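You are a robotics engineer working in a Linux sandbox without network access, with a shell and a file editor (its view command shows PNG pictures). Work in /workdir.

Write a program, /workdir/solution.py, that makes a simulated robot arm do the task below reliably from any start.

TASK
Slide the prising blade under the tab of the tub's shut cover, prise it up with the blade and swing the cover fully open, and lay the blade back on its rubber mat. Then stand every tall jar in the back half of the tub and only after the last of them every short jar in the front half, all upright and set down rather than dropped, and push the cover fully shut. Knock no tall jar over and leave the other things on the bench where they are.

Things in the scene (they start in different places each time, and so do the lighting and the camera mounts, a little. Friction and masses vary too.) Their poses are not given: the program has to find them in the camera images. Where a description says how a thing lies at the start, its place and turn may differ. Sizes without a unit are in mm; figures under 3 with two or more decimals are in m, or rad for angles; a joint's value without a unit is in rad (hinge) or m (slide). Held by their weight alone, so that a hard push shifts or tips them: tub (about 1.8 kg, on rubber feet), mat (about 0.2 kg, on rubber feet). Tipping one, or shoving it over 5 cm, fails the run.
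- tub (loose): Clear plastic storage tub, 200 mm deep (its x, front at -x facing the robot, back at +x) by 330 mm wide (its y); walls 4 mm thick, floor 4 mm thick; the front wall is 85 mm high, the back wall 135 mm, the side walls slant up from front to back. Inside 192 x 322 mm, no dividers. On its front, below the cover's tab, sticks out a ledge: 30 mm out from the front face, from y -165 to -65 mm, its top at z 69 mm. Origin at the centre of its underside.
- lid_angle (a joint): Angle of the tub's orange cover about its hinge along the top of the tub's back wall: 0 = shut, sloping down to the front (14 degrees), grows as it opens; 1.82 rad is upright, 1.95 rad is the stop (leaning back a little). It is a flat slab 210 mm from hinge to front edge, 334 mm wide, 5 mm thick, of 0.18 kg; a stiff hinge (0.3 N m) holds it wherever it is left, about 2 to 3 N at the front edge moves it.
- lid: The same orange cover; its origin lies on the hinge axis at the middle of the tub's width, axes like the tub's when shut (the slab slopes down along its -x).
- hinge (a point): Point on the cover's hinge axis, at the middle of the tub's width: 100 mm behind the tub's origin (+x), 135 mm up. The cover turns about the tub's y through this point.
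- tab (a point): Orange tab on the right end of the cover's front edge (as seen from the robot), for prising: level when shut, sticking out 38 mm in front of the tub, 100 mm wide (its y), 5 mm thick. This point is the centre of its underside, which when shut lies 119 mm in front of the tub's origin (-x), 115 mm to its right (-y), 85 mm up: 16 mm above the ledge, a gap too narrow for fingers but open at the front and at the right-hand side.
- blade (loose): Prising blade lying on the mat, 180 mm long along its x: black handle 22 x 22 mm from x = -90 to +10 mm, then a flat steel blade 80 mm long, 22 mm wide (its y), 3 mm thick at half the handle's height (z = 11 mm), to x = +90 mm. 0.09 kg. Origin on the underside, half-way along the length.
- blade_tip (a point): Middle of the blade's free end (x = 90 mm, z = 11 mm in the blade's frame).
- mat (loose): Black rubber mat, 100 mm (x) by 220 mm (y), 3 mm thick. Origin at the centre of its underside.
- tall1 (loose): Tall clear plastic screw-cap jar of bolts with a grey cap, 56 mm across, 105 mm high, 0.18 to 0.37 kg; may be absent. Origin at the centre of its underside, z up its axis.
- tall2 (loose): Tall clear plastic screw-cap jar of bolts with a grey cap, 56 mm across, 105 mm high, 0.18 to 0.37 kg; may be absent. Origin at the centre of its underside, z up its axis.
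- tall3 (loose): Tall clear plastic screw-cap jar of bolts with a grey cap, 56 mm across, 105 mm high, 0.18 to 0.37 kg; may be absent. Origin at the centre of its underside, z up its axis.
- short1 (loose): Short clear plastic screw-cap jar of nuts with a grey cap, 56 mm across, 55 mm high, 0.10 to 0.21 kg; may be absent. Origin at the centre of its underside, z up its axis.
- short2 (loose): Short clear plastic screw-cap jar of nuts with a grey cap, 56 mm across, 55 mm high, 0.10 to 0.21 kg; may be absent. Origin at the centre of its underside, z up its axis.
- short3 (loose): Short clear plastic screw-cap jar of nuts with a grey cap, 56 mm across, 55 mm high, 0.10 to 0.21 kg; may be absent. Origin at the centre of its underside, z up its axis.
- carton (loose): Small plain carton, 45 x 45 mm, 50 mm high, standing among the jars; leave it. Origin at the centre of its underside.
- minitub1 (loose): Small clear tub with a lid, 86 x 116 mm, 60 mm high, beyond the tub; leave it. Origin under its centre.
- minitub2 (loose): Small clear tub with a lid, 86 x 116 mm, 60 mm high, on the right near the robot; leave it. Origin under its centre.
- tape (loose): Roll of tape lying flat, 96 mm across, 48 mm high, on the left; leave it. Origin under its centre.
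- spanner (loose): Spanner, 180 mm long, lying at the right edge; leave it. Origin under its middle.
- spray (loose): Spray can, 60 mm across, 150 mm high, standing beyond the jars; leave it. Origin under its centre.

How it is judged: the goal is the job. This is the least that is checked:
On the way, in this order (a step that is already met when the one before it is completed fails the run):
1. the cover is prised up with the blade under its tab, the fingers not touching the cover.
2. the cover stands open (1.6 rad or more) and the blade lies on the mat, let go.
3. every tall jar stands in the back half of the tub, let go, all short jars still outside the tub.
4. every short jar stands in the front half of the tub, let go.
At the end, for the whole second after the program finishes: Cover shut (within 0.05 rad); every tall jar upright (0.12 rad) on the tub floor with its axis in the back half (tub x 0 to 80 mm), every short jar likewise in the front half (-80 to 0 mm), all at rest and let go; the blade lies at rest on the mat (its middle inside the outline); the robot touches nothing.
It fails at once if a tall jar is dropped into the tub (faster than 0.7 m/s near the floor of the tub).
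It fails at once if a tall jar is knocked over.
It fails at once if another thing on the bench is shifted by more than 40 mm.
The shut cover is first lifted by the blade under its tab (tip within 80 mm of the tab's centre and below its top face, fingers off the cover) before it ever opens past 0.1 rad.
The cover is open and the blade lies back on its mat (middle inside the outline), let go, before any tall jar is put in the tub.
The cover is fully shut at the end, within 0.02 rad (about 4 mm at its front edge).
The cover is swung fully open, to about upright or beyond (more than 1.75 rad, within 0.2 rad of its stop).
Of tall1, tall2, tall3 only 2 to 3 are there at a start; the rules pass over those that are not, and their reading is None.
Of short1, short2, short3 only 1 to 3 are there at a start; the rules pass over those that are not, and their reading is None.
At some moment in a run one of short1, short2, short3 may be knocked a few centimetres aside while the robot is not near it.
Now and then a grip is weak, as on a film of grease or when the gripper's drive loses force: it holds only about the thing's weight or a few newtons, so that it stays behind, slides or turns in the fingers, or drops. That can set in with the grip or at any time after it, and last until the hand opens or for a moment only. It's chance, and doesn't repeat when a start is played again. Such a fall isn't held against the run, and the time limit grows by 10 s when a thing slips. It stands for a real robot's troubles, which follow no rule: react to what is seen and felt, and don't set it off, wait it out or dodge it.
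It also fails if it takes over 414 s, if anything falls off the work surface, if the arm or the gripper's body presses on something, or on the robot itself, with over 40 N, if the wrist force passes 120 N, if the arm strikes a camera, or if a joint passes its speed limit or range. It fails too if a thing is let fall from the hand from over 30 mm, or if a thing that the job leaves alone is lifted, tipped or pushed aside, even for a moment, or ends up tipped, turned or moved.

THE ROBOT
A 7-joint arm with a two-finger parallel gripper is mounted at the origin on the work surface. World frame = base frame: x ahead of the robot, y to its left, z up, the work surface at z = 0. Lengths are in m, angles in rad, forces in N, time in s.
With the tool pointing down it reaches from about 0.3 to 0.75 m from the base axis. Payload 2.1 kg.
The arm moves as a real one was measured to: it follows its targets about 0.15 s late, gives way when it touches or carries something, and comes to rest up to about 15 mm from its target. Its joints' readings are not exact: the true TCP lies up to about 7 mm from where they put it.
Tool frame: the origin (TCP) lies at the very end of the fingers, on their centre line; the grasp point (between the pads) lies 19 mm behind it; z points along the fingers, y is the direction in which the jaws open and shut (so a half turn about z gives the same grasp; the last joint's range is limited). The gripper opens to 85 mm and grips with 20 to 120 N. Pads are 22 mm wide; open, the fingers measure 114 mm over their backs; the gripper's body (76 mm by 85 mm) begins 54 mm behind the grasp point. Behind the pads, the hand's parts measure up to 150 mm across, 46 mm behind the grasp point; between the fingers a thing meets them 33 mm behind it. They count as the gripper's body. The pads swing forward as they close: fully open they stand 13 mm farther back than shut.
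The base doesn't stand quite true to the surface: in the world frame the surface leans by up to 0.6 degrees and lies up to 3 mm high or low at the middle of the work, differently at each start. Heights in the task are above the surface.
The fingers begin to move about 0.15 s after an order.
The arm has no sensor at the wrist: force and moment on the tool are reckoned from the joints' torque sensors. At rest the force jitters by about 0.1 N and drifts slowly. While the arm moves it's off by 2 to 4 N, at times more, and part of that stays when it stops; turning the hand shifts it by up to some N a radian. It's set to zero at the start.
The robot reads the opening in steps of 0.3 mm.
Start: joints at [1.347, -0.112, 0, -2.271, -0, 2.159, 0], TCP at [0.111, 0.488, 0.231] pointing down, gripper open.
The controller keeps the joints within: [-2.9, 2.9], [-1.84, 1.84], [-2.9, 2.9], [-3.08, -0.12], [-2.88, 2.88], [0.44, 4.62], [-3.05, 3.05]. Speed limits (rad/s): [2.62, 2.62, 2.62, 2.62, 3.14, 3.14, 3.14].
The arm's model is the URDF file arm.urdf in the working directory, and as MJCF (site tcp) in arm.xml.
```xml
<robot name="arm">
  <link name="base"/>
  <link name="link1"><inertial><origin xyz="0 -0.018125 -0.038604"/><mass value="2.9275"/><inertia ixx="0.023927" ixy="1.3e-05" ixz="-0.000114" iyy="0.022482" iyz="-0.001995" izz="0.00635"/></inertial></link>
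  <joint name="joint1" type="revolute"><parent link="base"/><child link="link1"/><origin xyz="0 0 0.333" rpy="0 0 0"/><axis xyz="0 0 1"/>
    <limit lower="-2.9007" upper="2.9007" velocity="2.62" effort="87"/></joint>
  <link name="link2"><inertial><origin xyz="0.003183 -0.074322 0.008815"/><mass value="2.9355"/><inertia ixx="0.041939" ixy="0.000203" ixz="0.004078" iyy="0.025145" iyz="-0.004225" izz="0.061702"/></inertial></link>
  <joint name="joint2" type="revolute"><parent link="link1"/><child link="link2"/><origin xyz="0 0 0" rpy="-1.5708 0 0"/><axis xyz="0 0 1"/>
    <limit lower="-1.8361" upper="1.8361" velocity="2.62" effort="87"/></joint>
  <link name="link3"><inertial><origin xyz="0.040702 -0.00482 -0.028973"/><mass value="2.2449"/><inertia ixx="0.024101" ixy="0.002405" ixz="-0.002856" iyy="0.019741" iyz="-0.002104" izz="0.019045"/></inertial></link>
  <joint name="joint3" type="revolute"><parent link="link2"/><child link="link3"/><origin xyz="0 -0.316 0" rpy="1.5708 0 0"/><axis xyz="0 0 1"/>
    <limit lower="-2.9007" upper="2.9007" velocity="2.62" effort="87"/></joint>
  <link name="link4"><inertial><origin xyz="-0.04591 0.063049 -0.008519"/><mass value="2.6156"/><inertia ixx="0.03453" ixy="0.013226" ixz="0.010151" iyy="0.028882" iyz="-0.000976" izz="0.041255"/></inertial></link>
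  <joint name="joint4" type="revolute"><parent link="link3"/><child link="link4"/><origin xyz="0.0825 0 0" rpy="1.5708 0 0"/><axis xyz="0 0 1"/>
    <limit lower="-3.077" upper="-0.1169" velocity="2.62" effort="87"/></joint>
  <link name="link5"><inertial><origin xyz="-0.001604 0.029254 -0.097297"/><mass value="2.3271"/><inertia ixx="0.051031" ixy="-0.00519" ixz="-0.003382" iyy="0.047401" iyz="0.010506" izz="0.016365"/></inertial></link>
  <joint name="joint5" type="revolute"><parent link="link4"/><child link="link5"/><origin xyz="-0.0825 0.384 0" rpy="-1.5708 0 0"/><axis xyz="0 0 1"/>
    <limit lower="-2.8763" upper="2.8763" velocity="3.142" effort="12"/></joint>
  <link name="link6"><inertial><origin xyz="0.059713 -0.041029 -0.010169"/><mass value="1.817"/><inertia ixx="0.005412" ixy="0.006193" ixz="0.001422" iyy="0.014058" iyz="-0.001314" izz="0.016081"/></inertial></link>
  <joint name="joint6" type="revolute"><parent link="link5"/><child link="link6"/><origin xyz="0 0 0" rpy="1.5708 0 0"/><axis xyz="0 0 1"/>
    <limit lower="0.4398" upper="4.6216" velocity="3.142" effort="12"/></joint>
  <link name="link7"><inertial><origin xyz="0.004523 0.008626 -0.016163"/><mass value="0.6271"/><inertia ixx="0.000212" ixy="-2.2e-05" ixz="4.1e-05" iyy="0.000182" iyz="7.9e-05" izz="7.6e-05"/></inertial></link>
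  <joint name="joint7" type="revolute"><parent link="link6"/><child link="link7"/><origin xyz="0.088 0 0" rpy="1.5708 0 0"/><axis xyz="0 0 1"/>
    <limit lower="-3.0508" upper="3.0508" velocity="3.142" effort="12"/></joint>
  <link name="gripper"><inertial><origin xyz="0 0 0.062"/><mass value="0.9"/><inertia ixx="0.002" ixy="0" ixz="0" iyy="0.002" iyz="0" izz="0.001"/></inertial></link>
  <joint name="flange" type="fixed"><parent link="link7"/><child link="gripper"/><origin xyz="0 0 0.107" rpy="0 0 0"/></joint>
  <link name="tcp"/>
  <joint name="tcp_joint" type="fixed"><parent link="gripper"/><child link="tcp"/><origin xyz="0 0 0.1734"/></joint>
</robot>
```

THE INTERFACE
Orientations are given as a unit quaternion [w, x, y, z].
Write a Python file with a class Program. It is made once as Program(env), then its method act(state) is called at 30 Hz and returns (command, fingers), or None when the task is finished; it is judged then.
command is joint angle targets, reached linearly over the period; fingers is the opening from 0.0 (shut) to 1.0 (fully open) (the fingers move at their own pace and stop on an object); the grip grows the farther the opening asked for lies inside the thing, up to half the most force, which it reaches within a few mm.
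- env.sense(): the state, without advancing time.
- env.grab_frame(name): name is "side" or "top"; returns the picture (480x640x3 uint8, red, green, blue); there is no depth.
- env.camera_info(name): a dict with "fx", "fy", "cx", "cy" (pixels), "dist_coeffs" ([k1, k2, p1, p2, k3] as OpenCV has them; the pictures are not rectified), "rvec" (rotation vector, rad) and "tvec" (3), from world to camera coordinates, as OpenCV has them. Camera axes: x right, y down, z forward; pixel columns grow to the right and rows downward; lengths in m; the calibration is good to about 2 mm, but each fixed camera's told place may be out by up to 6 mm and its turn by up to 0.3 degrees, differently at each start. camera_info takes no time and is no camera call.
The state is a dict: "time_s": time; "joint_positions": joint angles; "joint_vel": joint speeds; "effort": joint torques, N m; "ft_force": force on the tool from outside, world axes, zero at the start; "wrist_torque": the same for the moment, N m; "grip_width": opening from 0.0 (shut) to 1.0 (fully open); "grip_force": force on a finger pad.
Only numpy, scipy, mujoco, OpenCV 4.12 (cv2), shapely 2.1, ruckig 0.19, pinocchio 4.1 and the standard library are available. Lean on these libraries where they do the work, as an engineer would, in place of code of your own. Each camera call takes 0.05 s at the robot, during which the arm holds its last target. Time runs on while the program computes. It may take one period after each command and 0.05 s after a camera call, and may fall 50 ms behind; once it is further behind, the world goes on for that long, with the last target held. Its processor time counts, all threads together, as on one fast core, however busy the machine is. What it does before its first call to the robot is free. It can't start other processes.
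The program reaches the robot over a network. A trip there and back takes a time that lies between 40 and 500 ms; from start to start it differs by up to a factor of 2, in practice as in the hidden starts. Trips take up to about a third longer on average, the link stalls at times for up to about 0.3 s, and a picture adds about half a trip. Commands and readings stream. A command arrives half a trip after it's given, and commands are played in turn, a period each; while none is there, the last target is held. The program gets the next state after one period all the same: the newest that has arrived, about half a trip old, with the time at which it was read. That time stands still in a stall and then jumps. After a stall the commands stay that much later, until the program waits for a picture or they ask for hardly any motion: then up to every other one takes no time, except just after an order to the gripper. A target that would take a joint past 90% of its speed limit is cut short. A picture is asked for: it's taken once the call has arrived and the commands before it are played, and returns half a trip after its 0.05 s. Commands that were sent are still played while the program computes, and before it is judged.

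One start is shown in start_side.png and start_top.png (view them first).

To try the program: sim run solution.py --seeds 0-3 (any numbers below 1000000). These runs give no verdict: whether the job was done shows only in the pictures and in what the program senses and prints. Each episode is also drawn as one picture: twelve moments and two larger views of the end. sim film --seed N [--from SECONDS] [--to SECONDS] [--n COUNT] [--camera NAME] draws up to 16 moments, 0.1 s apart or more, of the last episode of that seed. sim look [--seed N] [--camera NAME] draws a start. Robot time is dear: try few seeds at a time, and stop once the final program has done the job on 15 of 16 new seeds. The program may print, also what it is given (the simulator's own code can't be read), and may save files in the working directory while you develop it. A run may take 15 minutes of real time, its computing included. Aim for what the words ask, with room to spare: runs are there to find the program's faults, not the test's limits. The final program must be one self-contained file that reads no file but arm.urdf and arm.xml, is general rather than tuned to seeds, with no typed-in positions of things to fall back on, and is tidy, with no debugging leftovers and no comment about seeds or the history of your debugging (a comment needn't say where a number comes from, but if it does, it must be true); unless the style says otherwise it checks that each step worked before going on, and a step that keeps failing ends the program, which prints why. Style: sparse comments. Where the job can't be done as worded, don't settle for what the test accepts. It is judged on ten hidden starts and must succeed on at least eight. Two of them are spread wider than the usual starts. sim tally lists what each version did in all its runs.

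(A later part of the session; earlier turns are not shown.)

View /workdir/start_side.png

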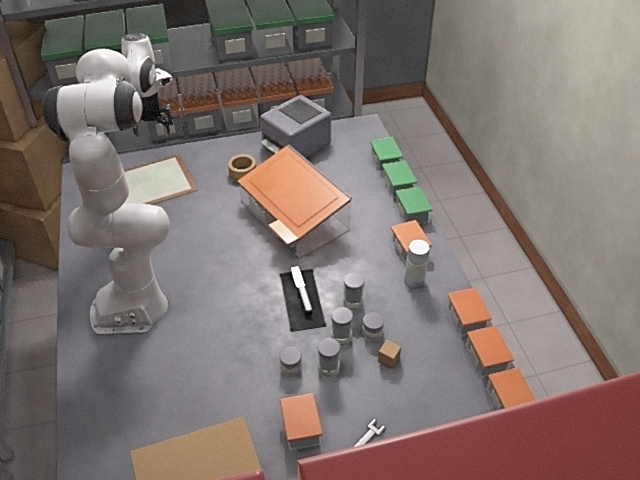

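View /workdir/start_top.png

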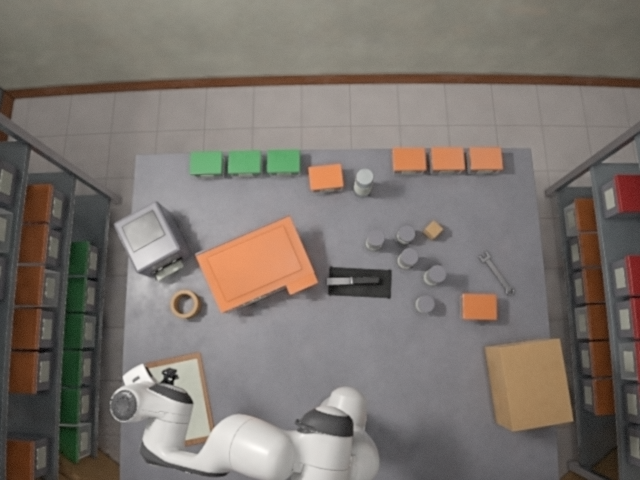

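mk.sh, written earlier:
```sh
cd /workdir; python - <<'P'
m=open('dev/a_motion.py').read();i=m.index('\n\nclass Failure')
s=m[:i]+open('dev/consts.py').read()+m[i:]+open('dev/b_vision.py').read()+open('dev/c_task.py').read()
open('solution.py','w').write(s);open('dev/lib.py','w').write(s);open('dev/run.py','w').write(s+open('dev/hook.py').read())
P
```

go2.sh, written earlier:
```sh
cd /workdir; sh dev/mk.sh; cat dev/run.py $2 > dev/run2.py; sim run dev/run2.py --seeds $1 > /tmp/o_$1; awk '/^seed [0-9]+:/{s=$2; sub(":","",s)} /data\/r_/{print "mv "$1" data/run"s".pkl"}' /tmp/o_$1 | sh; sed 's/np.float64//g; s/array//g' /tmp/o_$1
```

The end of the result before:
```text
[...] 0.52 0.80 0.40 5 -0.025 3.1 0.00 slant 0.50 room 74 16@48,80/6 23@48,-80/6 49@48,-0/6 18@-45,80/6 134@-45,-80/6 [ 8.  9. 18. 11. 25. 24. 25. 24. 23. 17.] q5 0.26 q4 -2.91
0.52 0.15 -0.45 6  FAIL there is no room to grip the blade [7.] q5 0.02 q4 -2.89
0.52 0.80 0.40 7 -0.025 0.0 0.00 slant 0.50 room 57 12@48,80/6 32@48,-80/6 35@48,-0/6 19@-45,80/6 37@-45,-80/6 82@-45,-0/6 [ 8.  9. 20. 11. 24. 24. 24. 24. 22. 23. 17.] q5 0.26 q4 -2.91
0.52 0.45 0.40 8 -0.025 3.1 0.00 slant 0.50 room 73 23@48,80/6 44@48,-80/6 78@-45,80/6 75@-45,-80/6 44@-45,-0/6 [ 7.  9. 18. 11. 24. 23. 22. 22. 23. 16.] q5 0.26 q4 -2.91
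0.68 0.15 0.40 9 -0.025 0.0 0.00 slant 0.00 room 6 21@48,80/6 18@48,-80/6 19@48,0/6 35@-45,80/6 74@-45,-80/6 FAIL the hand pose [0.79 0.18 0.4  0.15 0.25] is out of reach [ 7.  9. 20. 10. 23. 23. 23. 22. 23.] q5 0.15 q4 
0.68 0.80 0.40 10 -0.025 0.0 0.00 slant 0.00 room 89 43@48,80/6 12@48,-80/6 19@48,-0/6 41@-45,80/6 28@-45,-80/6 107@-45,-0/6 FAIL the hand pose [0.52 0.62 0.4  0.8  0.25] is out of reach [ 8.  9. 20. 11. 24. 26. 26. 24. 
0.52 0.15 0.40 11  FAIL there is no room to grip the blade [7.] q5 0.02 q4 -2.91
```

```bash
cd /workdir && python - <<'P'
def rep(a,b,n=1):
    global t
    assert t.count(a)>=1,a
    t=t.replace(a,b)
t=open('dev/c_task.py').read()
rep("for slant in (0, 0.25, 0.5, 0.75, 1.0)]","for slant in np.arange(0, 1.51, 0.25)]")
rep("- 0.002 * abs(slant - 0.5) -","- 0.002 * abs(slant - 0.5) - 0.1 * max(slant - 1, 0)\n                    -")
rep('''            return [behind - np.r_[0.07 * hand_rotation(*behind[3:])[:, 2], 0, 0], behind]
''','''            return behind - np.r_[0.07 * hand_rotation(*behind[3:])[:, 2], 0, 0], behind

        def farthest(tilt):
            return [hand + np.r_[0.02 * (UP + heading(hand[3])), 0, 0] for hand in entry(tilt)]
''')
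rep('''self.best((0.25, 0.4, 0.55, 0.7, 0.85), lambda t: -t, entry,''','''self.best((0.25, 0.4, 0.55, 0.7, 0.85, 1.0), lambda t: -t, farthest,''')
open('dev/c_task.py','w').write(t)
t=open('dev/dry3.py').read()
rep("rng.choice([.52,.68])","rng.choice([.5,.53,.63,.66,.69])");rep("[.15,.45,.8]","[.35,.55,.8]")
rep("        p.look=look2;","        o+=' tilt ';p.look=look2;b0=p.best\n        def bb(*a):\n            global o\n            r=b0(*a);o+=str(r);return r\n        p.best=bb;")
open('dev/dry3.py','w').write(t)
P
sh dev/mk.sh; for i in 0 1 2 3; do OMP_NUM_THREADS=1 python dev/dry3.py $i > /tmp/d$i 2>&1 & done; wait; cat /tmp/d[0-3] | sed -E 's/ [0-9]+@[-0-9,]+\/[0-9]+//g; s/\[[ 0-9.]*\] q5/q5/' | sort | cut -c1-160
```

```text
0.50 0.35 -0.45 2  FAIL there is no way to reach the blade and the tab q5 0.02 q4 -2.95
0.50 0.35 -0.45 3  FAIL there is no way to reach the blade and the tab q5 0.02 q4 -2.95
0.50 0.35 -0.45 6  FAIL there is no way to reach the blade and the tab q5 0.02 q4 -2.95
0.50 0.35 0.40 6 -0.025 0.0 0.00 slant 0.50 room 58 tilt 0.25 q5 0.28 q4 -2.97
0.50 0.55 -0.45 11  FAIL there is no way to reach the blade and the tab q5 0.02 q4 -2.95
0.50 0.55 -0.45 5  FAIL there is no way to reach the blade and the tab q5 0.02 q4 -2.95
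0.50 0.55 0.40 10 -0.012 3.1 0.00 slant 0.50 room 17 tilt 0.25 q5 0.28 q4 -2.97
0.50 0.80 0.40 5 -0.025 3.1 0.00 slant 0.50 room 74 tilt 0.25 q5 0.28 q4 -2.97
0.50 0.80 0.40 9 -0.025 3.1 0.00 slant 0.50 room 47 tilt 0.25 q5 0.28 q4 -2.97
0.53 0.35 -0.45 1 -0.025 0.0 -0.25 slant 1.50 room 36 tilt 0.25 q5 0.47 q4 -3.00
0.53 0.35 0.40 1 -0.025 3.1 0.00 slant 0.50 room 21 tilt 0.25 q5 0.24 q4 -2.88
0.53 0.35 0.40 11 -0.040 3.1 0.00 slant 0.50 room 16 tilt 0.25 q5 0.24 q4 -2.88
0.53 0.55 -0.45 6 -0.025 3.1 0.25 slant 1.50 room 38 tilt 0.25 q5 0.47 q4 -3.00
0.53 0.55 0.40 1 -0.025 3.1 0.00 slant 0.50 room 22 tilt 0.25 q5 0.24 q4 -2.88
0.53 0.55 0.40 10 -0.025 3.1 0.00 slant 0.50 room 73 tilt 0.25 q5 0.24 q4 -2.88
0.53 0.80 -0.45 3 -0.025 3.1 0.25 slant 1.50 room 96 tilt 0.25 q5 0.70 q4 -3.00
0.53 0.80 -0.45 4 -0.025 3.1 0.25 slant 1.50 room 112 tilt 0.25 q5 0.56 q4 -3.00
0.53 0.80 0.40 7 -0.025 0.0 0.00 slant 0.50 room 57 tilt 0.25 q5 0.24 q4 -2.88
0.53 0.80 0.40 8 -0.025 0.0 0.00 slant 0.50 room 118 tilt 0.25 q5 0.24 q4 -2.88
0.63 0.35 -0.45 2 -0.040 0.0 0.00 slant 1.00 room 12 tilt 0.25 q5 0.21 q4 -2.95
0.63 0.35 -0.45 7 -0.025 0.0 0.00 slant 0.50 room 35 tilt 0.25 q5 0.21 q4 -2.98
0.63 0.35 0.40 9 -0.025 0.0 0.00 slant 0.50 room 41 tilt 0.25 q5 0.16 q4 -2.82
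0.63 0.55 0.40 0 -0.040 0.0 0.00 slant 0.50 room 26 tilt 0.25 q5 0.16 q4 -2.83
0.63 0.55 0.40 4 -0.025 3.1 0.00 slant 0.50 room 85 tilt 0.25 q5 0.30 q4 -2.90
0.63 0.55 0.40 5 -0.025 3.1 0.00 slant 0.50 room 39 tilt 0.25 q5 0.16 q4 -2.82
0.63 0.55 0.40 8 -0.025 3.1 0.00 slant 0.50 room 73 tilt 0.25 q5 0.16 q4 -2.83
0.63 0.80 -0.45 6 -0.025 0.0 0.00 slant 0.50 room 98 tilt 0.25 q5 0.22 q4 -2.98
0.66 0.35 -0.45 9 -0.025 0.0 0.00 slant 0.50 room 67 tilt 0.4 q5 0.19 q4 -2.89
0.66 0.55 -0.45 4 -0.025 0.0 0.00 slant 0.50 room 83 tilt 0.4 q5 0.23 q4 -2.89
0.66 0.55 0.40 5 -0.025 0.0 0.00 slant 0.25 room 98 tilt 0.4 q5 0.14 q4 -2.82
0.66 0.55 0.40 8 -0.025 0.0 0.00 slant 0.25 room 74 tilt 0.4 q5 0.14 q4 -2.82
0.66 0.80 -0.45 9 -0.025 0.0 0.00 slant 0.50 room 40 tilt 0.4 q5 0.23 q4 -2.89
0.66 0.80 0.40 10 -0.025 0.0 0.00 slant 0.25 room 89 tilt 0.4 q5 0.24 q4 -2.83
0.66 0.80 0.40 3 -0.025 0.0 0.00 slant 0.25 room 58 tilt 0.4 q5 0.14 q4 -2.83
0.66 0.80 0.40 7 -0.025 0.0 0.00 slant 0.25 room 47 tilt 0.4 q5 0.14 q4 -2.84
0.69 0.35 -0.45 0 -0.025 0.0 0.00 slant 0.50 room 42 tilt 0.4 q5 0.18 q4 -2.83
0.69 0.35 -0.45 0 -0.025 0.0 0.00 slant 0.50 room 94 tilt 0.4 q5 0.18 q4 -2.82
0.69 0.35 -0.45 1 -0.025 0.0 0.00 slant 0.50 room 67 tilt 0.4 q5 0.18 q4 -2.85
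0.69 0.35 -0.45 10 -0.025 0.0 0.00 slant 0.50 room 28 tilt 0.4 q5 0.18 q4 -2.82
0.69 0.35 -0.45 8 -0.025 0.0 0.00 slant 0.50 room 32 tilt 0.4 q5 0.20 q4 -2.83
0.69 0.35 0.40 11 -0.040 0.0 0.00 slant 0.00 room 79 tilt 0.4 q5 0.12 q4 -2.84
0.69 0.35 0.40 4 -0.040 0.0 0.00 slant 0.00 room 81 tilt 0.4 q5 0.12 q4 -2.83
0.69 0.55 -0.45 2 -0.025 0.0 0.00 slant 0.50 room 20 tilt 0.4 q5 0.18 q4 -2.86
0.69 0.55 0.40 0 -0.040 0.0 0.00 slant 0.00 room 72 tilt 0.4 q5 0.12 q4 -2.84
0.69 0.55 0.40 3 -0.040 0.0 0.00 slant 0.00 room 55 tilt 0.4 q5 0.12 q4 -2.86
0.69 0.80 -0.45 2 -0.025 0.0 0.00 slant 0.50 room 89 tilt 0.4 q5 0.23 q4 -2.84
0.69 0.80 -0.45 7 -0.025 0.0 0.00 slant 0.50 room 77 tilt 0.4 q5 0.18 q4 -2.83
0.69 0.80 0.40 11 -0.040 0.0 0.00 slant 0.00 room 65 tilt 0.4 q5 0.12 q4 -2.83
```

```bash
cd /workdir && python - <<'P'
def rep(a,b,n=1):
    global t
    assert t.count(a)>=1,a
    t=t.replace(a,b)
t=open('dev/c_task.py').read()
i=t.index("    def prising_frame");j=t.index("    def plan_prising")
t=t[:i]+'''    def prising_frame(self, slant, angle, z=0.0835, inserted=True):
        """The blade's frame with the leading corner of its tip at height z of the tab, which is opened by angle.

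        Before it is inserted, the corner waits in front of the tab or, for a steep slant, to the right of it.
        """
        xy = (-0.114, -0.112) if inserted else (-0.162, -0.112) if slant <= 1 else (-0.116, -0.18)
        yaw = self.tub[3] + slant
        corner = placed(swung([*xy, z], angle), self.tub)
        return np.r_[corner - placed([0.09, -0.011 * (slant > 0), 0.011], np.array([0, 0, 0, yaw])), yaw]

'''+t[j:]
rep("self.prising_frame(slant, self.angle, -0.165)","self.prising_frame(slant, self.angle, inserted=False)")
rep('''            return [grip.hand(frame) for frame in (self.blade, self.prising_frame(slant, 0, -0.165), self.prising_frame(slant, OPEN_ANGLE))]
''','''            frames = self.blade, self.prising_frame(slant, 0, 0.07, False), self.prising_frame(slant, OPEN_ANGLE)
            poses = [grip.hand(frame) for frame in frames]
            return poses + [raised(hand, hand[2] + 0.07) for hand in poses[:2]]
''')
rep("self.prising_frame(slant, self.angle, x, gap + offset)) for x in (-0.162, -0.114))","self.prising_frame(slant, self.angle, gap + offset, way)) for way in (False, True))")
rep("robot.felt(5.5, -heading(self.tub[3]))","robot.felt(5.5, heading(azimuth(start - end)))")
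open('dev/c_task.py','w').write(t)
P
sh dev/mk.sh; for i in 0 1 2 3; do OMP_NUM_THREADS=1 python dev/dry3.py $i > /tmp/d$i 2>&1 & done; wait; cat /tmp/d[0-3] | sed -E 's/ [0-9]+@[-0-9,]+\/[0-9]+//g; s/\[[ 0-9.]*\] q5/q5/' | sort | cut -c1-160 | grep -E "^0.5|FAIL|Err"
cat > dev/force.py <<'P'

_Q=Program
class Program(_Q):
    def best(s,options,merit,hands,what,avoid=None):
        if what=='the blade and the tab':options=[o for o in options if o[1]==(1.5 if s.tub[0]<.53 else 1.25)]
        if what=='behind the cover':options=[.4 if s.tub[0]<.53 else .55]
        return super().best(options,merit,hands,what,avoid)
    def load(s,h):
        yield
P
sh dev/go2.sh 50-51 dev/force.py | cut -c1-200 | grep -v weak/lost
```

```text
0.50 0.35 -0.45 2 -0.055 3.1 -0.25 slant 1.25 room 20 FAIL the hand pose [ 0.27 -0.12  0.08 -1.99 -0.25] is out of reach q5 0.36 q4 -2.99
0.50 0.35 -0.45 3 -0.025 0.0 -0.25 slant 1.25 room 37 tilt 0.25 q5 0.68 q4 -3.00
0.50 0.35 -0.45 6 -0.025 0.0 -0.25 slant 1.25 room 58 tilt 0.25 q5 0.57 q4 -3.00
0.50 0.35 0.40 6 -0.025 0.0 0.00 slant 0.50 room 58 tilt 0.25 q5 0.28 q4 -2.97
0.50 0.55 -0.45 11 -0.025 3.1 0.25 slant 1.25 room 41 tilt 0.25 q5 0.59 q4 -3.00
0.50 0.55 -0.45 5 -0.025 3.1 0.25 slant 1.25 room 54 tilt 0.25 q5 0.46 q4 -3.00
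0.50 0.55 0.40 10 -0.012 3.1 0.00 slant 0.50 room 17 tilt 0.25 q5 0.28 q4 -2.97
0.50 0.80 0.40 5 -0.025 3.1 0.00 slant 0.50 room 74 tilt 0.25 q5 0.28 q4 -2.97
0.50 0.80 0.40 9 -0.025 3.1 0.00 slant 0.50 room 47 tilt 0.25 q5 0.28 q4 -2.97
0.53 0.35 -0.45 1 -0.025 0.0 0.00 slant 1.25 room 40 tilt 0.25 q5 0.30 q4 -2.99
0.53 0.35 0.40 1 -0.025 3.1 0.00 slant 0.50 room 21 tilt 0.25 q5 0.24 q4 -2.88
0.53 0.35 0.40 11 -0.040 3.1 0.00 slant 0.50 room 16 tilt 0.25 q5 0.24 q4 -2.88
0.53 0.55 -0.45 6 -0.025 3.1 0.00 slant 1.25 room 25 tilt 0.25 q5 0.30 q4 -2.99
0.53 0.55 0.40 1 -0.025 3.1 0.00 slant 0.50 room 22 tilt 0.25 q5 0.24 q4 -2.88
0.53 0.55 0.40 10 -0.025 3.1 0.00 slant 0.50 room 73 tilt 0.25 q5 0.24 q4 -2.88
0.53 0.80 -0.45 3 -0.025 3.1 0.00 slant 1.25 room 91 tilt 0.25 q5 0.30 q4 -2.99
0.53 0.80 -0.45 4 -0.025 3.1 0.00 slant 1.25 room 148 tilt 0.25 q5 0.30 q4 -2.99
0.53 0.80 0.40 7 -0.025 0.0 0.00 slant 0.50 room 57 tilt 0.25 q5 0.24 q4 -2.88
0.53 0.80 0.40 8 -0.025 0.0 0.00 slant 0.50 room 118 tilt 0.25 q5 0.24 q4 -2.88
seed 50: ran (100.17 s, 5.45 s of it while the program computed)
  peaks (forces smoothed over 0.04 s; joint_speed as a share of its limit): {'wrist_N': 18.88, 'joint_speed': 0.53}
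  printed:
    data/r_5534969.pkl
    18 calibrate  (([-7.7, 11.1, 11.3,  4.1, 18.7, -2.4,  0. ]), ([0.213, 0.215, 0.088, 0.372, 0.368, 0.24 , 0.143, 0.301, 0.072]))
    30 feel_bench  ((-1.5), ([ 0.491,  0.299, -0.   ,  0.492]), 'T(615,-241)18 S(664,-119)17 S(530,-354)13 S(637,-326)12 T(437,-314)11')
    42 take_blade True (BladeGrip(along=-0.025, turn=3.141592653589793, tilt=0, height=(0.003527826796892234)), (-3.8), (20.6))
    53 insert_blade True 
    62 prise  1.5
    75 lay_blade  2.6
    78 look  ('1.883', 'T(618,-239)22 S(664,-119)21 S(529,-354)16 S(636,-324)15 T(438,-313)13')
    97 look  ('-0.006', 'S(664,-119)23 T(617,-239)23 S(530,-354)16 S(636,-325)15 T(438,-315)12')
    97 shut_cover  ((98.4), (-0.004))
    END 97
seed 51: ran (103.13 s, 5.67 s of it while the program computed)
  peaks (forces smoothed over 0.04 s; joint_speed as a share of its limit): {'wrist_N': 15.5, 'joint_speed': 0.55}
  printed:
    data/r_5666703.pkl
    19 calibrate  (([-8.1,  9.6, 10.8,  5.8, 19. , -2.1,  0. ]), ([0.231, 0.105, 0.212, 0.279, 0.116, 0.207, 0.184, 0.176, 0.216]))
    30 feel_bench  ((-4.0), ([ 0.569,  0.214, -0.   ,  0.302]), 'S(531,-290)16 T(539,-396)15 S(549,-181)12 T(493,-507)7 T(416,-464)2 T(352,-480)-1')
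    43 take_blade True (BladeGrip(along=-0.025, turn=3.141592653589793, tilt=0, height=(0.003233049900475019)), (-1.5), (20.6))
    57 insert_blade True 
    65 prise  1.25
    78 lay_blade  4.9
    81 look  ('1.894', 'T(540,-398)16 S(550,-182)14 S(601,-312)10 T(493,-507)5 T(332,-487)-0 S(144,621)-3')
    99 look  ('-0.000', 'T(540,-397)16 S(601,-311)15 S(550,-182)14 T(494,-509)6 S(144,614)-2')
    99 shut_cover  ((99.8), (-0.001))
    END 99
seed 50 drawn, picture: /workdir/pics/film_119_50.png
seed 51 drawn, picture: /workdir/pics/film_119_51.png
2 run
```

```bash
cd /workdir && python - <<'P'
def rep(a,b,n=1):
    global t
    assert t.count(a)>=1,a
    t=t.replace(a,b)
t=open('dev/c_task.py').read()
rep("self.angle - self.shut_reading < 0.02","self.angle - self.shut_reading < 0.012")
rep("jar.height == SHORT and jar.score > LIKELY and jar.lead < (12 if missing else 6):","jar.height == SHORT and jar.score > LIKELY and jar.lead < (12 if missing else 6):")
rep('''        yield from self.open_cover()
        yield from self.load(TALL)
        yield from self.load(SHORT)
        yield from self.shut_cover()
        yield from self.check_blade()
''','''        yield from self.open_cover()
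        print(f"The cover stands open at {self.angle:.2f} rad and the blade lies on its mat.")
        yield from self.load(TALL)
        yield from self.load(SHORT)
        for jar in self.jars:
            if jar.score > SURE and self.in_tub(jar.base):
                x, y, _ = 1000 * local(jar.base, self.tub)
                print(f"A {'tall' if jar.height == TALL else 'short'} jar stands in the tub at x {x:.0f}, y {y:.0f} mm.")
        yield from self.shut_cover()
        yield from self.check_blade()
        print(f"Done: the cover is shut to {self.angle - self.shut_reading:.3f} rad.")
''')
rep('''            if self.blade_on_mat() and self.angle >= 1.8:
                return
''','''            if self.blade_on_mat() and self.angle >= 1.8:
                return
            print("The cover is not yet open with the blade on its mat; trying again.")
''')
rep('''            astray = (yield from self.take_jar(jar)) and not (yield from self.stand_jar(height, *slot))
            yield from self.look()
            if astray:
                yield from self.recover_jar(height, before)
''','''            held = yield from self.take_jar(jar)
            stood = held and (yield from self.stand_jar(height, *slot))
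            yield from self.look()
            if not held:
                print("No jar was gripped there; looking again.")
            elif not stood:
                print("A jar slipped or was stopped short of its place.")
                yield from self.recover_jar(height, before)
''')
rep('''            yield from self.jaws(width + 0.012)''','') if 0 else 0
open('dev/c_task.py','w').write(t)
t=open('dev/a_motion.py').read()
rep('''            yield from self.jaws(width + 0.012)
''','''            print("The grip is weak; gripping afresh.")
            yield from self.jaws(width + 0.012)
''')
open('dev/a_motion.py','w').write(t)
P
sh dev/mk.sh; python -m pyflakes solution.py 2>&1 | head; awk 'length>130{print FILENAME":"FNR": "length}' solution.py; wc -l solution.py; sed -n 18,70p solution.py; sed -n '/^def hand_parts/,$p' solution.py
```

```text
solution.py:847: 131
solution.py:1042: 133
solution.py:1107: 143
solution.py:1111: 136
solution.py:1416: 134
solution.py:1423: 151
solution.py:1469: 133
1526 solution.py

# Approximate impedance and joint friction of the arm, used to cancel its dead band.
JOINT_STIFFNESS = np.array([40.0, 30.0, 50.0, 25.0, 35.0, 25.0, 10.0])
FLANGE_STIFFNESS = np.array([400.0, 400.0, 400.0, 15.0, 15.0, 15.0])
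JOINT_FRICTION = np.array([0.5, 0.56, 0.62, 0.4, 0.65, 0.82, 0.39])
# Errors of this arm's joint readings, from pictures of its hand; refined at every start.
JOINT_OFFSETS = np.array([-7.9, 9.6, 11.1, 6.1, 18.3, -1.5, 0.0]) / 1000
MAX_OPENING = 0.085

BENCH = np.array([[0.1, -0.75], [0.95, 0.7]])
LEVEL_SPREAD = [0.02, 0.02, 1e-4, 0.1]
HINGE = np.array([0.1, 0.0, 0.135])
COVER_SLOPE = np.arctan2(0.05, 0.2)
MAT_THICKNESS = 0.003
JAR_RADIUS = 0.028
TALL, SHORT = 0.105, 0.055
FEWEST_JARS = {TALL: 2, SHORT: 1}
SPRAY_HEIGHT = 0.15

# Log-odds weights of jar_cues in the top and the side picture, fitted to labelled pictures.
JAR_WEIGHTS = {
    SHORT: [[12.1, -5.0, -1.4, -2.6, 3.5, -9.1, 4.1, -8.0, -11.2, 5.0, -3.0, -0.5, 3.4, 1.4, 2.0, 3.3, 6.0, 2.9],
            [3.9, -3.9, 4.6, 2.3, -1.2, -0.5, -1.2, -4.3, -1.5, 6.6, -3.7, 3.3, 1.0, 0.9, -1.2, 1.9, 1.5, 0.6]],
    TALL: [[8.0, -8.3, 3.0, 1.7, -5.5, -5.2, 1.2, -6.3, -6.6, 4.6, -3.7, 2.3, 1.0, 2.0, 3.3, 1.3, 7.5, 2.1],
           [5.1, -3.7, 3.4, 4.9, -0.4, -2.1, -0.9, -1.4, -1.9, 2.7, -5.9, 4.5, -0.4, 3.0, 3.8, 0.6, 0.7, -0.1]],
}
# The same for any cap at all, from the top picture's cues about the cap alone.
CAP_WEIGHTS = [32.6, -11.7, -1.1, -0.4, -0.4, -6.7, 7.0, -19.9, -15.9, 2.2]
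SURE, LIKELY = 3, -1

OPEN_ANGLE = 1.935
HANDLE = 0.022
TUB_FLOOR = 0.004
RELEASE_OPENING = 0.064
BLADE_OPENING = 0.046
RIGHTING_OPENING = 0.07
TALL_TILT = 0.25
REACH = 0.785
CARRY_HEIGHT = 0.2
TURNING_HEIGHT = 0.24
HOME = np.array([0.27, 0.0, 0.27, 0.0, 0.0])
ASIDE = np.array([0.0, 0.3, 0.27, np.pi / 2, 0.0])

# Where the hand is shown for calibration: reach, direction, twist, tilt, and the cameras that can see its fingers.
STANCES = [(0.64, 0.4, 0, 0.95, ("top", "side")), (0.68, 0.0, 0, 0.95, ("top", "side")),
           (0.62, -0.5, 0, 0.95, ("top", "side")), (0.6, -0.4, 0, 0.2, ()), (0.6, -0.35, 1.2, 0, ("side",)),
           (0.52, 0.3, 1.2, 0, ("side",)), (0.36, 0.1, 0.9, 0, ("side",))]


class Failure(Exception):
    """A step that cannot be completed."""


def hand_parts(hand, opening):
    """[(outline from above, lowest height)] for the parts of the hand and wrist."""
    back = pad_setback(opening)
    parts = [box([-0.038, 0.038], [-0.043, 0.043], [-0.073, -0.17]),
             box([-0.018, 0.018], [-0.075, 0.075], [-0.063, -0.1]),
             np.r_[arc(-0.17 * UP, 0.05, count=9), arc(-0.38 * UP, 0.06, count=9)],
             placed(box([0, 0.088], [-0.03, 0.03], [-0.19, -0.25]), np.array([0, 0, 0, np.pi / 4]))]
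    for side in (1, -1):
        parts.append(box([-0.011, 0.011], side * (opening / 2 + np.array([0, 0.0145])), [-back, -back - 0.04]))
        parts.append(box([-0.018, 0.018], side * (opening / 2 + np.array([0, 0.032])), [-back - 0.04, -0.07]))
    rotation = hand_rotation(*hand[3:])
    return [solid(hand[:3] + part @ rotation.T, np.min) for part in parts]


def pad_setback(opening):
    return 0.013 * (opening / MAX_OPENING) ** 2.3


def clearance(parts, obstacles):
    """Least gap, sideways or upwards, between parts that come straight down and [(outline, top)]."""
    (shapes, lows), (others, tops) = zip(*parts), zip(*obstacles)
    apart = shapely.distance(np.array(shapes)[:, None], np.array(others))
    return np.maximum(apart, np.array(lows)[:, None] - tops).min()


def blade_parts(frame):
    return [solid(placed(box([-0.09, 0.01], [-0.011, 0.011], [0, 0.022]), frame), np.min),
            solid(placed(box([0.01, 0.09], [-0.011, 0.011], [0.0095]), frame), np.min)]


def tub_solids(tub, angle):
    """[(outline, top)] of the walls, the ledge and the cover, the sloping ones in steps."""
    walls = [box([-0.1, -0.096], [-0.165, 0.165], [0.085]), box([0.096, 0.1], [-0.165, 0.165], [0.135]),
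             box([-0.13, -0.1], [-0.165, -0.065], [0.069])]
    walls += [box([x, x + 0.025], [y, y + 0.004], [0.116 + x / 4]) for x in np.arange(-0.1, 0.09, 0.025) for y in (-0.165, 0.161)]
    slab, tab = cover_parts(tub, angle)
    cuts = np.linspace(slab[:4], slab[4:], 5)
    return [solid(part) for part in [*(placed(wall, tub) for wall in walls), tab, *map(np.vstack, zip(cuts, cuts[1:]))]]


def nearest_yaw(yaw, p):
    """The same direction, within half a turn of the arm's own at p."""
    return azimuth(p) + wrap(yaw - azimuth(p))


def pinching(point, yaw, tilt):
    """The hand's pose with this point between the pads."""
    return pose(point + 0.014 * hand_rotation(yaw, tilt)[:, 2], yaw, tilt)


def column(hand):
    return [raised(hand, z) for z in np.linspace(hand[2] - 0.02, TURNING_HEIGHT, 5)]


@dataclass(eq=False)
class BladeGrip:
    along: float
    turn: float
    tilt: float
    height: float = 0.001

    def hand(self, blade):
        """The hand's pose for the held blade to lie at this frame."""
        yaw = blade[3] + self.turn
        p = placed([self.along, 0, self.height], blade) + 0.01 * np.sin(self.tilt) * heading(yaw)
        return pose(p, nearest_yaw(yaw, p), self.tilt)


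class Program:
    def __init__(self, env):
        self.env = env
        self.cameras = {"top": Camera(env.camera_info("top"), 17), "side": Camera(env.camera_info("side"), 8)}
        self.robot = None
        self.steps = self.job()
        self.floor = 0.0
        self.angle = 0.0
        self.jars = []
        self.hints = []
        self.blocked = []
        self.counts = dict(FEWEST_JARS)

    def act(self, state):
        self.robot = self.robot or Robot(state)
        self.robot.observe(state)
        try:
            next(self.steps)
        except StopIteration:
            return None
        except Failure as reason:
            print(f"Stopped: {reason}.")
            return None
        return self.robot.command()

    def job(self):
        self.robot.opening = 0.0
        self.shoot(3, 2)
        yield from self.calibrate()
        self.survey()
        yield from self.feel_bench()
        self.survey()
        self.note_jars()
        yield from self.open_cover()
        print(f"The cover stands open at {self.angle:.2f} rad and the blade lies on its mat.")
        yield from self.load(TALL)
        yield from self.load(SHORT)
        for jar in self.jars:
            if jar.score > SURE and self.in_tub(jar.base):
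                x, y, _ = 1000 * local(jar.base, self.tub)
                print(f"A {'tall' if jar.height == TALL else 'short'} jar stands in the tub at x {x:.0f}, y {y:.0f} mm.")
        yield from self.shut_cover()
        yield from self.check_blade()
        print(f"Done: the cover is shut to {self.angle - self.shut_reading:.3f} rad.")

    # Looking

    def view(self, name, count=1):
        return View(self.cameras[name], [self.env.grab_frame(name) for _ in range(count)])

    def shoot(self, top=2, side=1):
        self.top, self.side = self.view("top", top), self.view("side", side)

    def calibrate(self):
        """Show the shut fingers to the cameras, to bring their frames and the arm's into line."""
        robot = self.robot
        shots = {"top": [], "side": []}
        for reach, turn, twist, tilt, names in STANCES:
            yield from robot.swing(pose(reach * heading(turn) + 0.22 * UP, turn + twist, tilt))
            if names:
                yield from robot.halt()
                for name in names:
                    shots[name].append((self.view(name), np.array(self.env.sense()["joint_positions"])))
        sightings = [s for name in shots for s in sight_fingers(robot.kin, shots[name])]
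        misses = calibrate(robot.kin, list(self.cameras.values()), sightings)
        for name, camera in self.cameras.items():
            if sum(s[0] is camera and miss < 1.2 for s, miss in zip(sightings, misses)) < 2:
                raise Failure(f"the {name} camera does not show the fingers where the arm has them")
        robot.hand[:3] = robot.kin.fk(robot.ref)[0]

    def survey(self):
        self.tub = find_tub(self.top, self.floor)
        self.mat = find_mat(self.top, self.floor)
        self.clutter = find_clutter(self.top, self.tub)
        self.blade = find_blade_on_mat(self.top, self.mat)
        self.shut_reading = find_cover([self.top, self.side], self.tub)[1]
        self.spray = find_spray(self.top, self.side, self.floor)
        self.jars = find_jars(self.top, self.side, self.floor, self.spray)

    def look(self):
        """Draw the arm back out of the cameras' way and find the cover and the jars afresh."""
        robot = self.robot
        yield from robot.rise(CARRY_HEIGHT)
        yield from robot.line(HOME, 0.4)
        yield from robot.wait(0.2)
        self.shoot()
        self.tub, self.angle = find_cover([self.top, self.side], self.tub)
        self.jars = find_jars(self.top, self.side, self.floor, self.spray, self.hints)
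        self.note_jars()

    def note_jars(self):
        """Count the jars that are clearly seen, and remember them for pictures that show them less well."""
        for height in self.counts:
            clear = [jar for jar in self.jars if jar.height == height and jar.score > SURE][:3]
            self.counts[height] = max(self.counts[height], len(clear))
            self.hints += [Jar(jar.base, height, 3) for jar in clear if not any(jar.matches(h) for h in self.hints)]

    def in_tub(self, p):
        return (np.abs(local(p, self.tub)[:2]) < [0.1, 0.165]).all()

    def things(self, without=None):
        """[(outline, top)] of the jars and the other loose things."""
        found = [(outline, self.floor + 0.062) for outline in self.clutter]
        found += [(shapely.Point(jar.base[:2]).buffer(JAR_RADIUS), jar.base[2] + jar.height) for jar in self.jars
                  if jar is not without and jar.score > LIKELY]
        if self.spray is not None:
            found.append((shapely.Point(self.spray[:2]).buffer(0.033), self.floor + SPRAY_HEIGHT))
        return found

    def obstacles(self, without=None):
        return self.things(without) + tub_solids(self.tub, self.angle)

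    def best(self, options, merit, hands, what, avoid=None):
        """The option of greatest merit whose hand poses can all be reached, with the forearm clear of avoid."""
        kin = self.robot.kin

        def clear():
            return avoid is None or clearance([(shapely.Point(p[:2]).buffer(0.125), p[2] - 0.065) for p in kin.forearm()], avoid) > 0

        for option in sorted(options, key=merit, reverse=True):
            if all(kin.reaches(hand) and clear() for hand in hands(option)):
                return option
        raise Failure(f"there is no way to reach {what}")

    def hover(self, hand, above, until=None):
        """Travel to over a pose, come down to just above it and settle; True if until() cut it short."""
        robot = self.robot
        height = max(CARRY_HEIGHT, hand[2] + above)
        if (yield from robot.rise(height, until=until)) or (yield from robot.line(raised(hand, robot.hand[2]), 0.35, until)):
            return True
        yield from robot.wait(0.2)
        if (yield from robot.line(raised(hand, hand[2] + above), 0.15, until)):
            return True
        yield from robot.settle()
        return False

    def feel_bench(self):
        robot = self.robot
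        obstacles = self.obstacles() + [(footprint(self.mat, [-0.05, 0.05], [-0.11, 0.11]), 0.025)]
        spots = [pose(placed([x, y, 0], self.tub), self.tub[3]) for x in (-0.17, -0.2) for y in (-0.04, 0, 0.04, 0.08)]
        spot = self.best(spots, lambda h: min(clearance(hand_parts(h, 0), obstacles), 0.025) - 0.02 * local(h[:3], self.tub)[1],
                         lambda h: [h], "the bench in front of the tub")
        yield from self.hover(spot, 0.022)
        if not (yield from robot.lower(-0.025, 0.014)) or abs(robot.touched[2]) > 0.012:
            raise Failure("the bench is not felt where it should be")
        self.floor = robot.touched[2]
        yield from robot.rise(CARRY_HEIGHT)

    # The cover and the blade

    def prising_frame(self, slant, angle, z=0.0835, inserted=True):
        """The blade's frame with the leading corner of its tip at height z of the tab, which is opened by angle.

        Before it is inserted, the corner waits in front of the tab or, for a steep slant, to the right of it.
        """
        xy = (-0.114, -0.112) if inserted else (-0.162, -0.112) if slant <= 1 else (-0.116, -0.18)
        yaw = self.tub[3] + slant
        corner = placed(swung([*xy, z], angle), self.tub)
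        return np.r_[corner - placed([0.09, -0.011 * (slant > 0), 0.011], np.array([0, 0, 0, yaw])), yaw]

    def plan_prising(self):
        obstacles, things = self.obstacles(), self.things()

        def grasp_room(grip):
            return min(clearance(hand_parts(grip.hand(self.blade), BLADE_OPENING), obstacles), 0.015)

        def merit(option):
            grip, slant = option
            frame = self.prising_frame(slant, self.angle, inserted=False)
            hand = grip.hand(frame)
            room = clearance(hand_parts(hand, HANDLE) + blade_parts(frame), things)
            twist = max(abs(h[3] - azimuth(h)) for h in (hand, grip.hand(self.blade)))
            return (3 * rooms[grip] + min(room, 0.03) + min(np.hypot(*hand[:2]), 0.32) / 4 - 0.02 * abs(grip.tilt)
                    - 0.1 * abs(grip.along + 0.025) - 0.002 * abs(slant - 0.5) - 0.1 * max(slant - 1, 0)
                    - 0.01 * max(twist - 2.2, 0) - 0.001 * twist)

        def hands(option):
            grip, slant = option
            frames = self.blade, self.prising_frame(slant, 0, 0.07, False), self.prising_frame(slant, OPEN_ANGLE)
            poses = [grip.hand(frame) for frame in frames]
            return poses + [raised(hand, hand[2] + 0.07) for hand in poses[:2]]

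        grips = [BladeGrip(along, turn, tilt) for along in (-0.012, -0.025, -0.04, -0.055) for turn in (0, np.pi) for tilt in (0, -0.25, 0.25)]
        rooms = {grip: grasp_room(grip) for grip in grips}
        if max(rooms.values()) <= 0:
            raise Failure("there is no room to grip the blade")
        return self.best([(grip, slant) for grip in grips for slant in np.arange(0, 1.51, 0.25)], merit, hands, "the blade and the tab")

    def blade_lost(self):
        return not self.robot.grips(HANDLE)

    def blade_slipping(self):
        return self.blade_lost() or not self.robot.firm

    def take_blade(self, grip):
        robot = self.robot
        robot.opening = BLADE_OPENING
        hand = grip.hand(self.blade)
        yield from self.hover(hand, 0.03)
        if not (yield from robot.lower(hand[2] - 0.025, 0.016)) or robot.touched[2] > hand[2] + 0.01:
            return False
        under = robot.touched[2] + pad_setback(BLADE_OPENING) - 0.011 * abs(np.sin(grip.tilt))
< truncated lines 332-431 >
...  else:
            yield from self.robot.jaws(BLADE_OPENING)
        yield from self.look()

    def open_cover(self):
        for _ in range(5):
            yield from self.use_blade(self.angle < 1.8)
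            if self.blade_on_mat() and self.angle >= 1.8:
                return
            print("The cover is not yet open with the blade on its mat; trying again.")
        raise Failure("the cover could not be opened and the blade laid back")

    def check_blade(self):
        """A falling jar may have knocked the blade off its mat."""
        for _ in range(2):
            if self.blade_on_mat():
                return
            yield from self.use_blade(False)
        if not self.blade_on_mat():
            raise Failure("the blade does not lie on its mat")

    # The jars

    def jar_hand(self, base, height, yaw):
        tilt = TALL_TILT * (height == TALL)
        depth = 0.036 if height == TALL else 0.031
        p = base + (height - depth) * UP + 0.018 * np.sin(tilt) * heading(yaw)
        return pose(p, nearest_yaw(yaw, p), tilt)

    def jar_lost(self):
        return not self.robot.grips(2 * JAR_RADIUS)

    def jar_slipping(self):
        return self.jar_lost() or not self.robot.firm

    def take_jar(self, jar):
        robot = self.robot
        obstacles = self.obstacles(jar)

        def merit(option):
            hand, opening = option
            room = min(clearance(hand_parts(hand, opening), obstacles), (opening - 2 * JAR_RADIUS) / 2 + 0.003, 0.014)
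            return room - 0.001 * abs(hand[3] - azimuth(hand))

        options = [(self.jar_hand(jar.base, jar.height, azimuth(jar.base) + turn), opening)
                   for turn in np.arange(-1.65, 1.7, 0.15) for opening in (0.066, 0.072, 0.08)]
        hand, opening = self.best(options, merit, lambda option: [option[0]], "a jar")
        self.hints = [hint for hint in self.hints if not hint.matches(jar)]
        if jar.score <= SURE and clearance(hand_parts(hand, opening), obstacles) <= 0:
            self.hints.append(Jar(jar.base, jar.height, -30))
            return False
        robot.opening = opening
        yield from robot.line(raised(hand, CARRY_HEIGHT), 0.35)
        yield from self.hover(hand, 0.045)
        if not (yield from robot.lower(hand[2], 0.035, 6)):
            if (yield from robot.grasp(2 * JAR_RADIUS)):
                return True
            if robot.width < 0.046:
                self.hints.append(Jar(jar.base, jar.height, -30))
                self.counts[jar.height] = max(self.counts[jar.height] - (jar.score > SURE), FEWEST_JARS[jar.height])
        yield from robot.jaws(opening)
        yield from robot.rise(robot.hand[2] + 0.04, 0.06)
        return False

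    def free_slot(self, jar):
        """Where this jar is to stand, and the hand's pose: in a row of three, or else wherever there is most room."""
        obstacles = self.obstacles(jar) + self.blocked
        row, spare = (0.048, (0.04, 0.06)) if jar.height == TALL else (-0.045, (-0.025, -0.055))
        side = 0.08 if self.counts[jar.height] == 3 else 0.074
        spots = [(row, y, 0, bonus) for y, bonus in ((side, 0.3), (-side, 0.2), (0, 0.1))]
        spots += [(x, y, turn, 0) for x in (row, *spare) for y in np.arange(-0.11, 0.111, 0.01) for turn in (0, -0.6, 0.6)]

        def base(spot):
            return placed([*spot[:2], TUB_FLOOR], self.tub)

        def hand(spot):
            return self.jar_hand(base(spot), jar.height, self.tub[3] + spot[2])

        def room(spot):
            body = (shapely.Point(base(spot)[:2]).buffer(JAR_RADIUS), self.floor)
            return clearance(hand_parts(hand(spot), RELEASE_OPENING) + [body], obstacles)

        def merit(spot):
            gap = room(spot)
            return min(gap, 0.009) + spot[3] * (gap > 0.002)

        spot = self.best(spots, merit, lambda spot: [hand(spot)], "a place in the tub")
        if room(spot) <= 0:
            raise Failure("there is no room left in the tub")
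        return base(spot), hand(spot)

    def carry_jar(self, height, hand):
        """Bring the held jar over a pose and feel for the ground; True if it stands on it."""
        robot = self.robot
        level = self.floor + height + 0.125
        if (yield from robot.rise(level, 0.15, self.jar_slipping)):
            return False
        route = [raised(hand, level)]
        for end in (robot.hand, hand):
            x, y, _ = local(end[:3], self.tub)
            if x > 0 and y < -0.165:
                route.insert(0, pose(placed([0, min(y, -0.27), level - self.tub[2]], self.tub), *hand[3:]))
        for waypoint in route:
            if (yield from robot.line(waypoint, 0.22, self.jar_lost)):
                return False
        yield from robot.settle(0.005)
        if self.jar_lost() or (yield from robot.line(raised(hand, hand[2] + height + 0.01), 0.1, self.jar_lost)):
            return False
        yield from robot.settle()
        return (yield from self.ground_jar(hand[2]))

    def ground_jar(self, z):
        """Lower the held jar until it stands, which should be at z; True if it was about there."""
        robot = self.robot
        for depth, speed, limit in ((z + 0.018, 0.045, 6), (z - 0.02, 0.016, 5)):
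            if not self.jar_lost() and (yield from robot.lower(depth, speed, limit, self.jar_lost)):
                return robot.touched[2] < z + 0.014
        return False

    def stand_jar(self, height, base, hand):
        """True once the held jar stands in the tub. If it slips at once or is stopped early, it is put back."""
        robot = self.robot
        start = robot.hand
        hand = raised(hand, hand[2] + robot.tcp[2] - start[2])
        stood = yield from self.carry_jar(height, hand)
        if stood:
            self.hints.append(Jar(base, height, 5))
        elif np.linalg.norm((robot.hand - start)[:2]) < 0.01:
            yield from self.ground_jar(start[2])
        elif not self.jar_lost() and robot.kept_firm:
            if (yield from self.carry_jar(height, start)):
                self.blocked.append((shapely.Point(base[:2]).buffer(0.002), self.floor + height))
        yield from robot.jaws(RELEASE_OPENING, 0.03)
        yield from robot.rise(robot.hand[2] + 0.045, 0.06)
        return stood

    def lying_grip(self, lying, height):
        """The hand's pose for gripping a lying jar near its cap, pointing toward its foot; None if there is no room."""
        obstacles = self.obstacles()
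        neck = placed([0.021 - height / 2, 0, TUB_FLOOR * self.in_tub(lying[:3])], lying)
        yaw = azimuth(neck) + np.clip(wrap(lying[3] + np.pi - azimuth(neck)), -2.85, 2.85)

        def room(hand):
            return min(clearance(hand_parts(hand, RIGHTING_OPENING), obstacles), 0.008)

        tilts = (-0.65, -0.5, -0.35) if height == TALL else (-0.65, -0.5)
        grip = self.best([pinching(neck, yaw, tilt) for tilt in tilts], room, column, "the fallen jar", obstacles)
        return grip if room(grip) > 0 else None

    def standing_spot(self, height, tilt):
        """The hand's pose for standing a jar on a free spot of the bench."""
        obstacles = self.obstacles() + [(footprint(self.mat, [-0.05, 0.05], [-0.11, 0.11]), self.floor + 0.025)]

        def merit(hand):
            apart = clearance([(shapely.Point(hand[:2]).buffer(0.04), self.floor)], obstacles)
            return min(clearance(hand_parts(hand, RIGHTING_OPENING), obstacles), apart, 0.025) + 0.005 * np.hypot(*hand[:2])

        points = [reach * heading(turn) + (self.floor + height - 0.021) * UP
                  for reach in np.arange(0.45, 0.73, 0.03) for turn in np.arange(-0.75, 0.1, 0.05)]
        spots = [pinching(point, azimuth(point), tilt) for point in points if point[1] > -0.4 and not self.in_tub(point)]
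        hand = self.best(spots, merit, column, "a free spot on the bench", obstacles)
        if clearance(hand_parts(hand, RIGHTING_OPENING), obstacles) <= 0:
            raise Failure("there is no room to stand the fallen jar up")
        return hand

    def right_jar(self, grip, height):
        robot = self.robot
        stand = self.standing_spot(height, grip[4] + np.pi / 2)
        robot.opening = RIGHTING_OPENING
        yield from robot.line(np.r_[grip[:2], TURNING_HEIGHT, grip[3], 0], 0.3)
        yield from self.hover(grip, 0.055)
        yield from robot.lower(grip[2], 0.03, 6)
        if robot.tcp[2] < grip[2] + 0.008 and (yield from robot.grasp(2 * JAR_RADIUS)):
            route = [raised(grip, TURNING_HEIGHT), np.r_[grip[:2], TURNING_HEIGHT, grip[3], 0],
                     np.r_[stand[:2], TURNING_HEIGHT, stand[3], 0], raised(stand, TURNING_HEIGHT), raised(stand, stand[2] + 0.03)]
            for waypoint in route:
                if (yield from robot.line(waypoint, 0.18, self.jar_lost)):
                    break
            yield from robot.settle()
            yield from self.ground_jar(stand[2])
        yield from robot.jaws(RIGHTING_OPENING, 0.03)
        yield from self.withdraw()

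    def roll_jar(self, lying):
        """Put a fingertip on a lying jar and roll it away from what it has come to rest against."""
        robot = self.robot
        obstacles = self.obstacles()

        def room(side):
            return sum(min(clearance([(shapely.Point(placed([x, side * 0.07, 0], lying)[:2]), self.floor)], obstacles), 0.05)
                       - 0.05 * (self.in_tub(placed([x, side * 0.07, 0], lying)) != self.in_tub(lying[:3])) for x in (-0.04, 0, 0.04))

        side = max((1, -1), key=room)
        away = heading(lying[3] + side * np.pi / 2)
        top = lying[:3] + JAR_RADIUS * UP - 0.012 * away
        options = [pose(top + x * heading(lying[3]), nearest_yaw(azimuth(sign * away), top), -sign * tilt)
                   for x in (0, -0.015, 0.015) for sign in (1, -1) for tilt in (0, 0.2, 0.4)]
        hand = self.best(options, lambda h: min(clearance(hand_parts(h, 0), obstacles), 0.01) - 0.001 * abs(h[4]), column, "the fallen jar", obstacles)
        if clearance(hand_parts(hand, 0), obstacles) <= 0:
            raise Failure("there is no room to get at the fallen jar")
        robot.opening = 0.0
        yield from robot.line(np.r_[hand[:2], TURNING_HEIGHT, hand[3], 0], 0.3)
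        yield from self.hover(hand, 0.025)
        if (yield from robot.lower(hand[2] - 0.015, 0.02)):
            yield from robot.line(raised(robot.hand, robot.hand[2] - 0.009), 0.03)
            yield from robot.line(robot.hand + np.r_[0.07 * away, 0, 0], 0.035, robot.felt(20))
            yield from robot.wait(0.5)
        yield from self.withdraw()

    def withdraw(self):
        robot = self.robot
        yield from robot.rise(robot.hand[2] + 0.045, 0.06)
        yield from robot.rise(TURNING_HEIGHT)
        yield from robot.line(np.r_[robot.hand[:4], 0])

    def recover_jar(self, height, before):
        """After a jar has gone astray: stand it up again if it has fallen over."""
        for _ in range(6):
            standing = [jar for jar in self.jars if jar.score > SURE]
            if sum(jar.height == height for jar in standing) >= self.counts[height]:
                return
            lying = find_lying_jar(self.top, self.side, before, self.floor, height, standing)
            if lying is None:
                return
            self.jars = standing
            grip = self.lying_grip(lying, height)
            yield from self.roll_jar(lying) if grip is None else self.right_jar(grip, height)
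            yield from self.look()
        raise Failure("a fallen jar could not be stood up again")

    def stowed(self, jar):
        x = local(jar.base, self.tub)[0]
        return self.in_tub(jar.base) and (0.033 < x if jar.height == TALL else x < -0.008)

    def next_jar(self, height):
        """The next jar to fetch; last among the tall ones comes any that might be one, to be tried by feel."""
        seen = [jar for jar in self.jars if jar.height == height][:3]
        seen = [jar for rank, jar in enumerate(seen) if jar.score > LIKELY or rank < self.counts[height]]
        waiting = [jar for jar in seen if not self.stowed(jar)]
        if waiting:
            return max(waiting, key=lambda jar: (self.in_tub(jar.base), jar.score))
        missing = len(seen) < self.counts[height]
        for jar in self.jars:
            if height == TALL and len(seen) < 3 and jar.height == SHORT and jar.score > LIKELY and jar.lead < (12 if missing else 6):
                jar.base = self.top.camera.slide(jar.base + SHORT * UP, self.floor + TALL) - TALL * UP
                jar.height, jar.score = TALL, 0
                return jar
        if missing:
            raise Failure("a jar is no longer to be seen")
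        return None

    def load(self, height):
        for _ in range(8):
            jar = self.next_jar(height)
            if jar is None:
                return
            slot, before = self.free_slot(jar), self.top
            held = yield from self.take_jar(jar)
            stood = held and (yield from self.stand_jar(height, *slot))
            yield from self.look()
            if not held:
                print("No jar was gripped there; looking again.")
            elif not stood:
                print("A jar slipped or was stopped short of its place.")
                yield from self.recover_jar(height, before)
        raise Failure("the jars could not all be stood in the tub")

    def shut_cover(self):
        robot = self.robot

        def push(angle, tilt):
            corner = placed(swung(HINGE + [-0.18, 0, 0.005], angle - COVER_SLOPE), self.tub)
            yaw = azimuth(self.tub)
            return pose(corner + 0.011 * hand_rotation(yaw, tilt)[:, 0], yaw, tilt)

        def entry(tilt):
            behind = push(self.angle + 0.12 + 0.17 * np.tan(tilt), tilt)
            return behind - np.r_[0.07 * hand_rotation(*behind[3:])[:, 2], 0, 0], behind

        def farthest(tilt):
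            return [hand + np.r_[0.02 * (UP + heading(hand[3])), 0, 0] for hand in entry(tilt)]

        for _ in range(3):
            robot.opening = 0.0
            tilt = self.best((0.25, 0.4, 0.55, 0.7, 0.85, 1.0), lambda t: -t, farthest, "behind the cover")
            above, behind = entry(tilt)
            yield from robot.rise(above[2] + 0.02, 0.3)
            yield from robot.line(raised(above, robot.hand[2]), 0.3)
            yield from robot.line(above)
            yield from robot.wait(0.3)
            yield from robot.line(behind, 0.08)
            yield from robot.wait(0.3)
            angles = np.linspace(self.angle + 0.12 + 0.17 * np.tan(tilt), 0.12, 40)
            path = [push(a, np.interp(a, [0.6, 1.6], [0.25, tilt])) for a in angles]
            if not (yield from robot.follow(path, 0.09, robot.felt(12))):
                yield from robot.wait(0.6)
                yield from robot.lower(push(0, 0.25)[2] - 0.025, 0.016, 8)
            yield from self.look()
            if self.angle - self.shut_reading < 0.012:
                return
        raise Failure("the cover does not shut")
```

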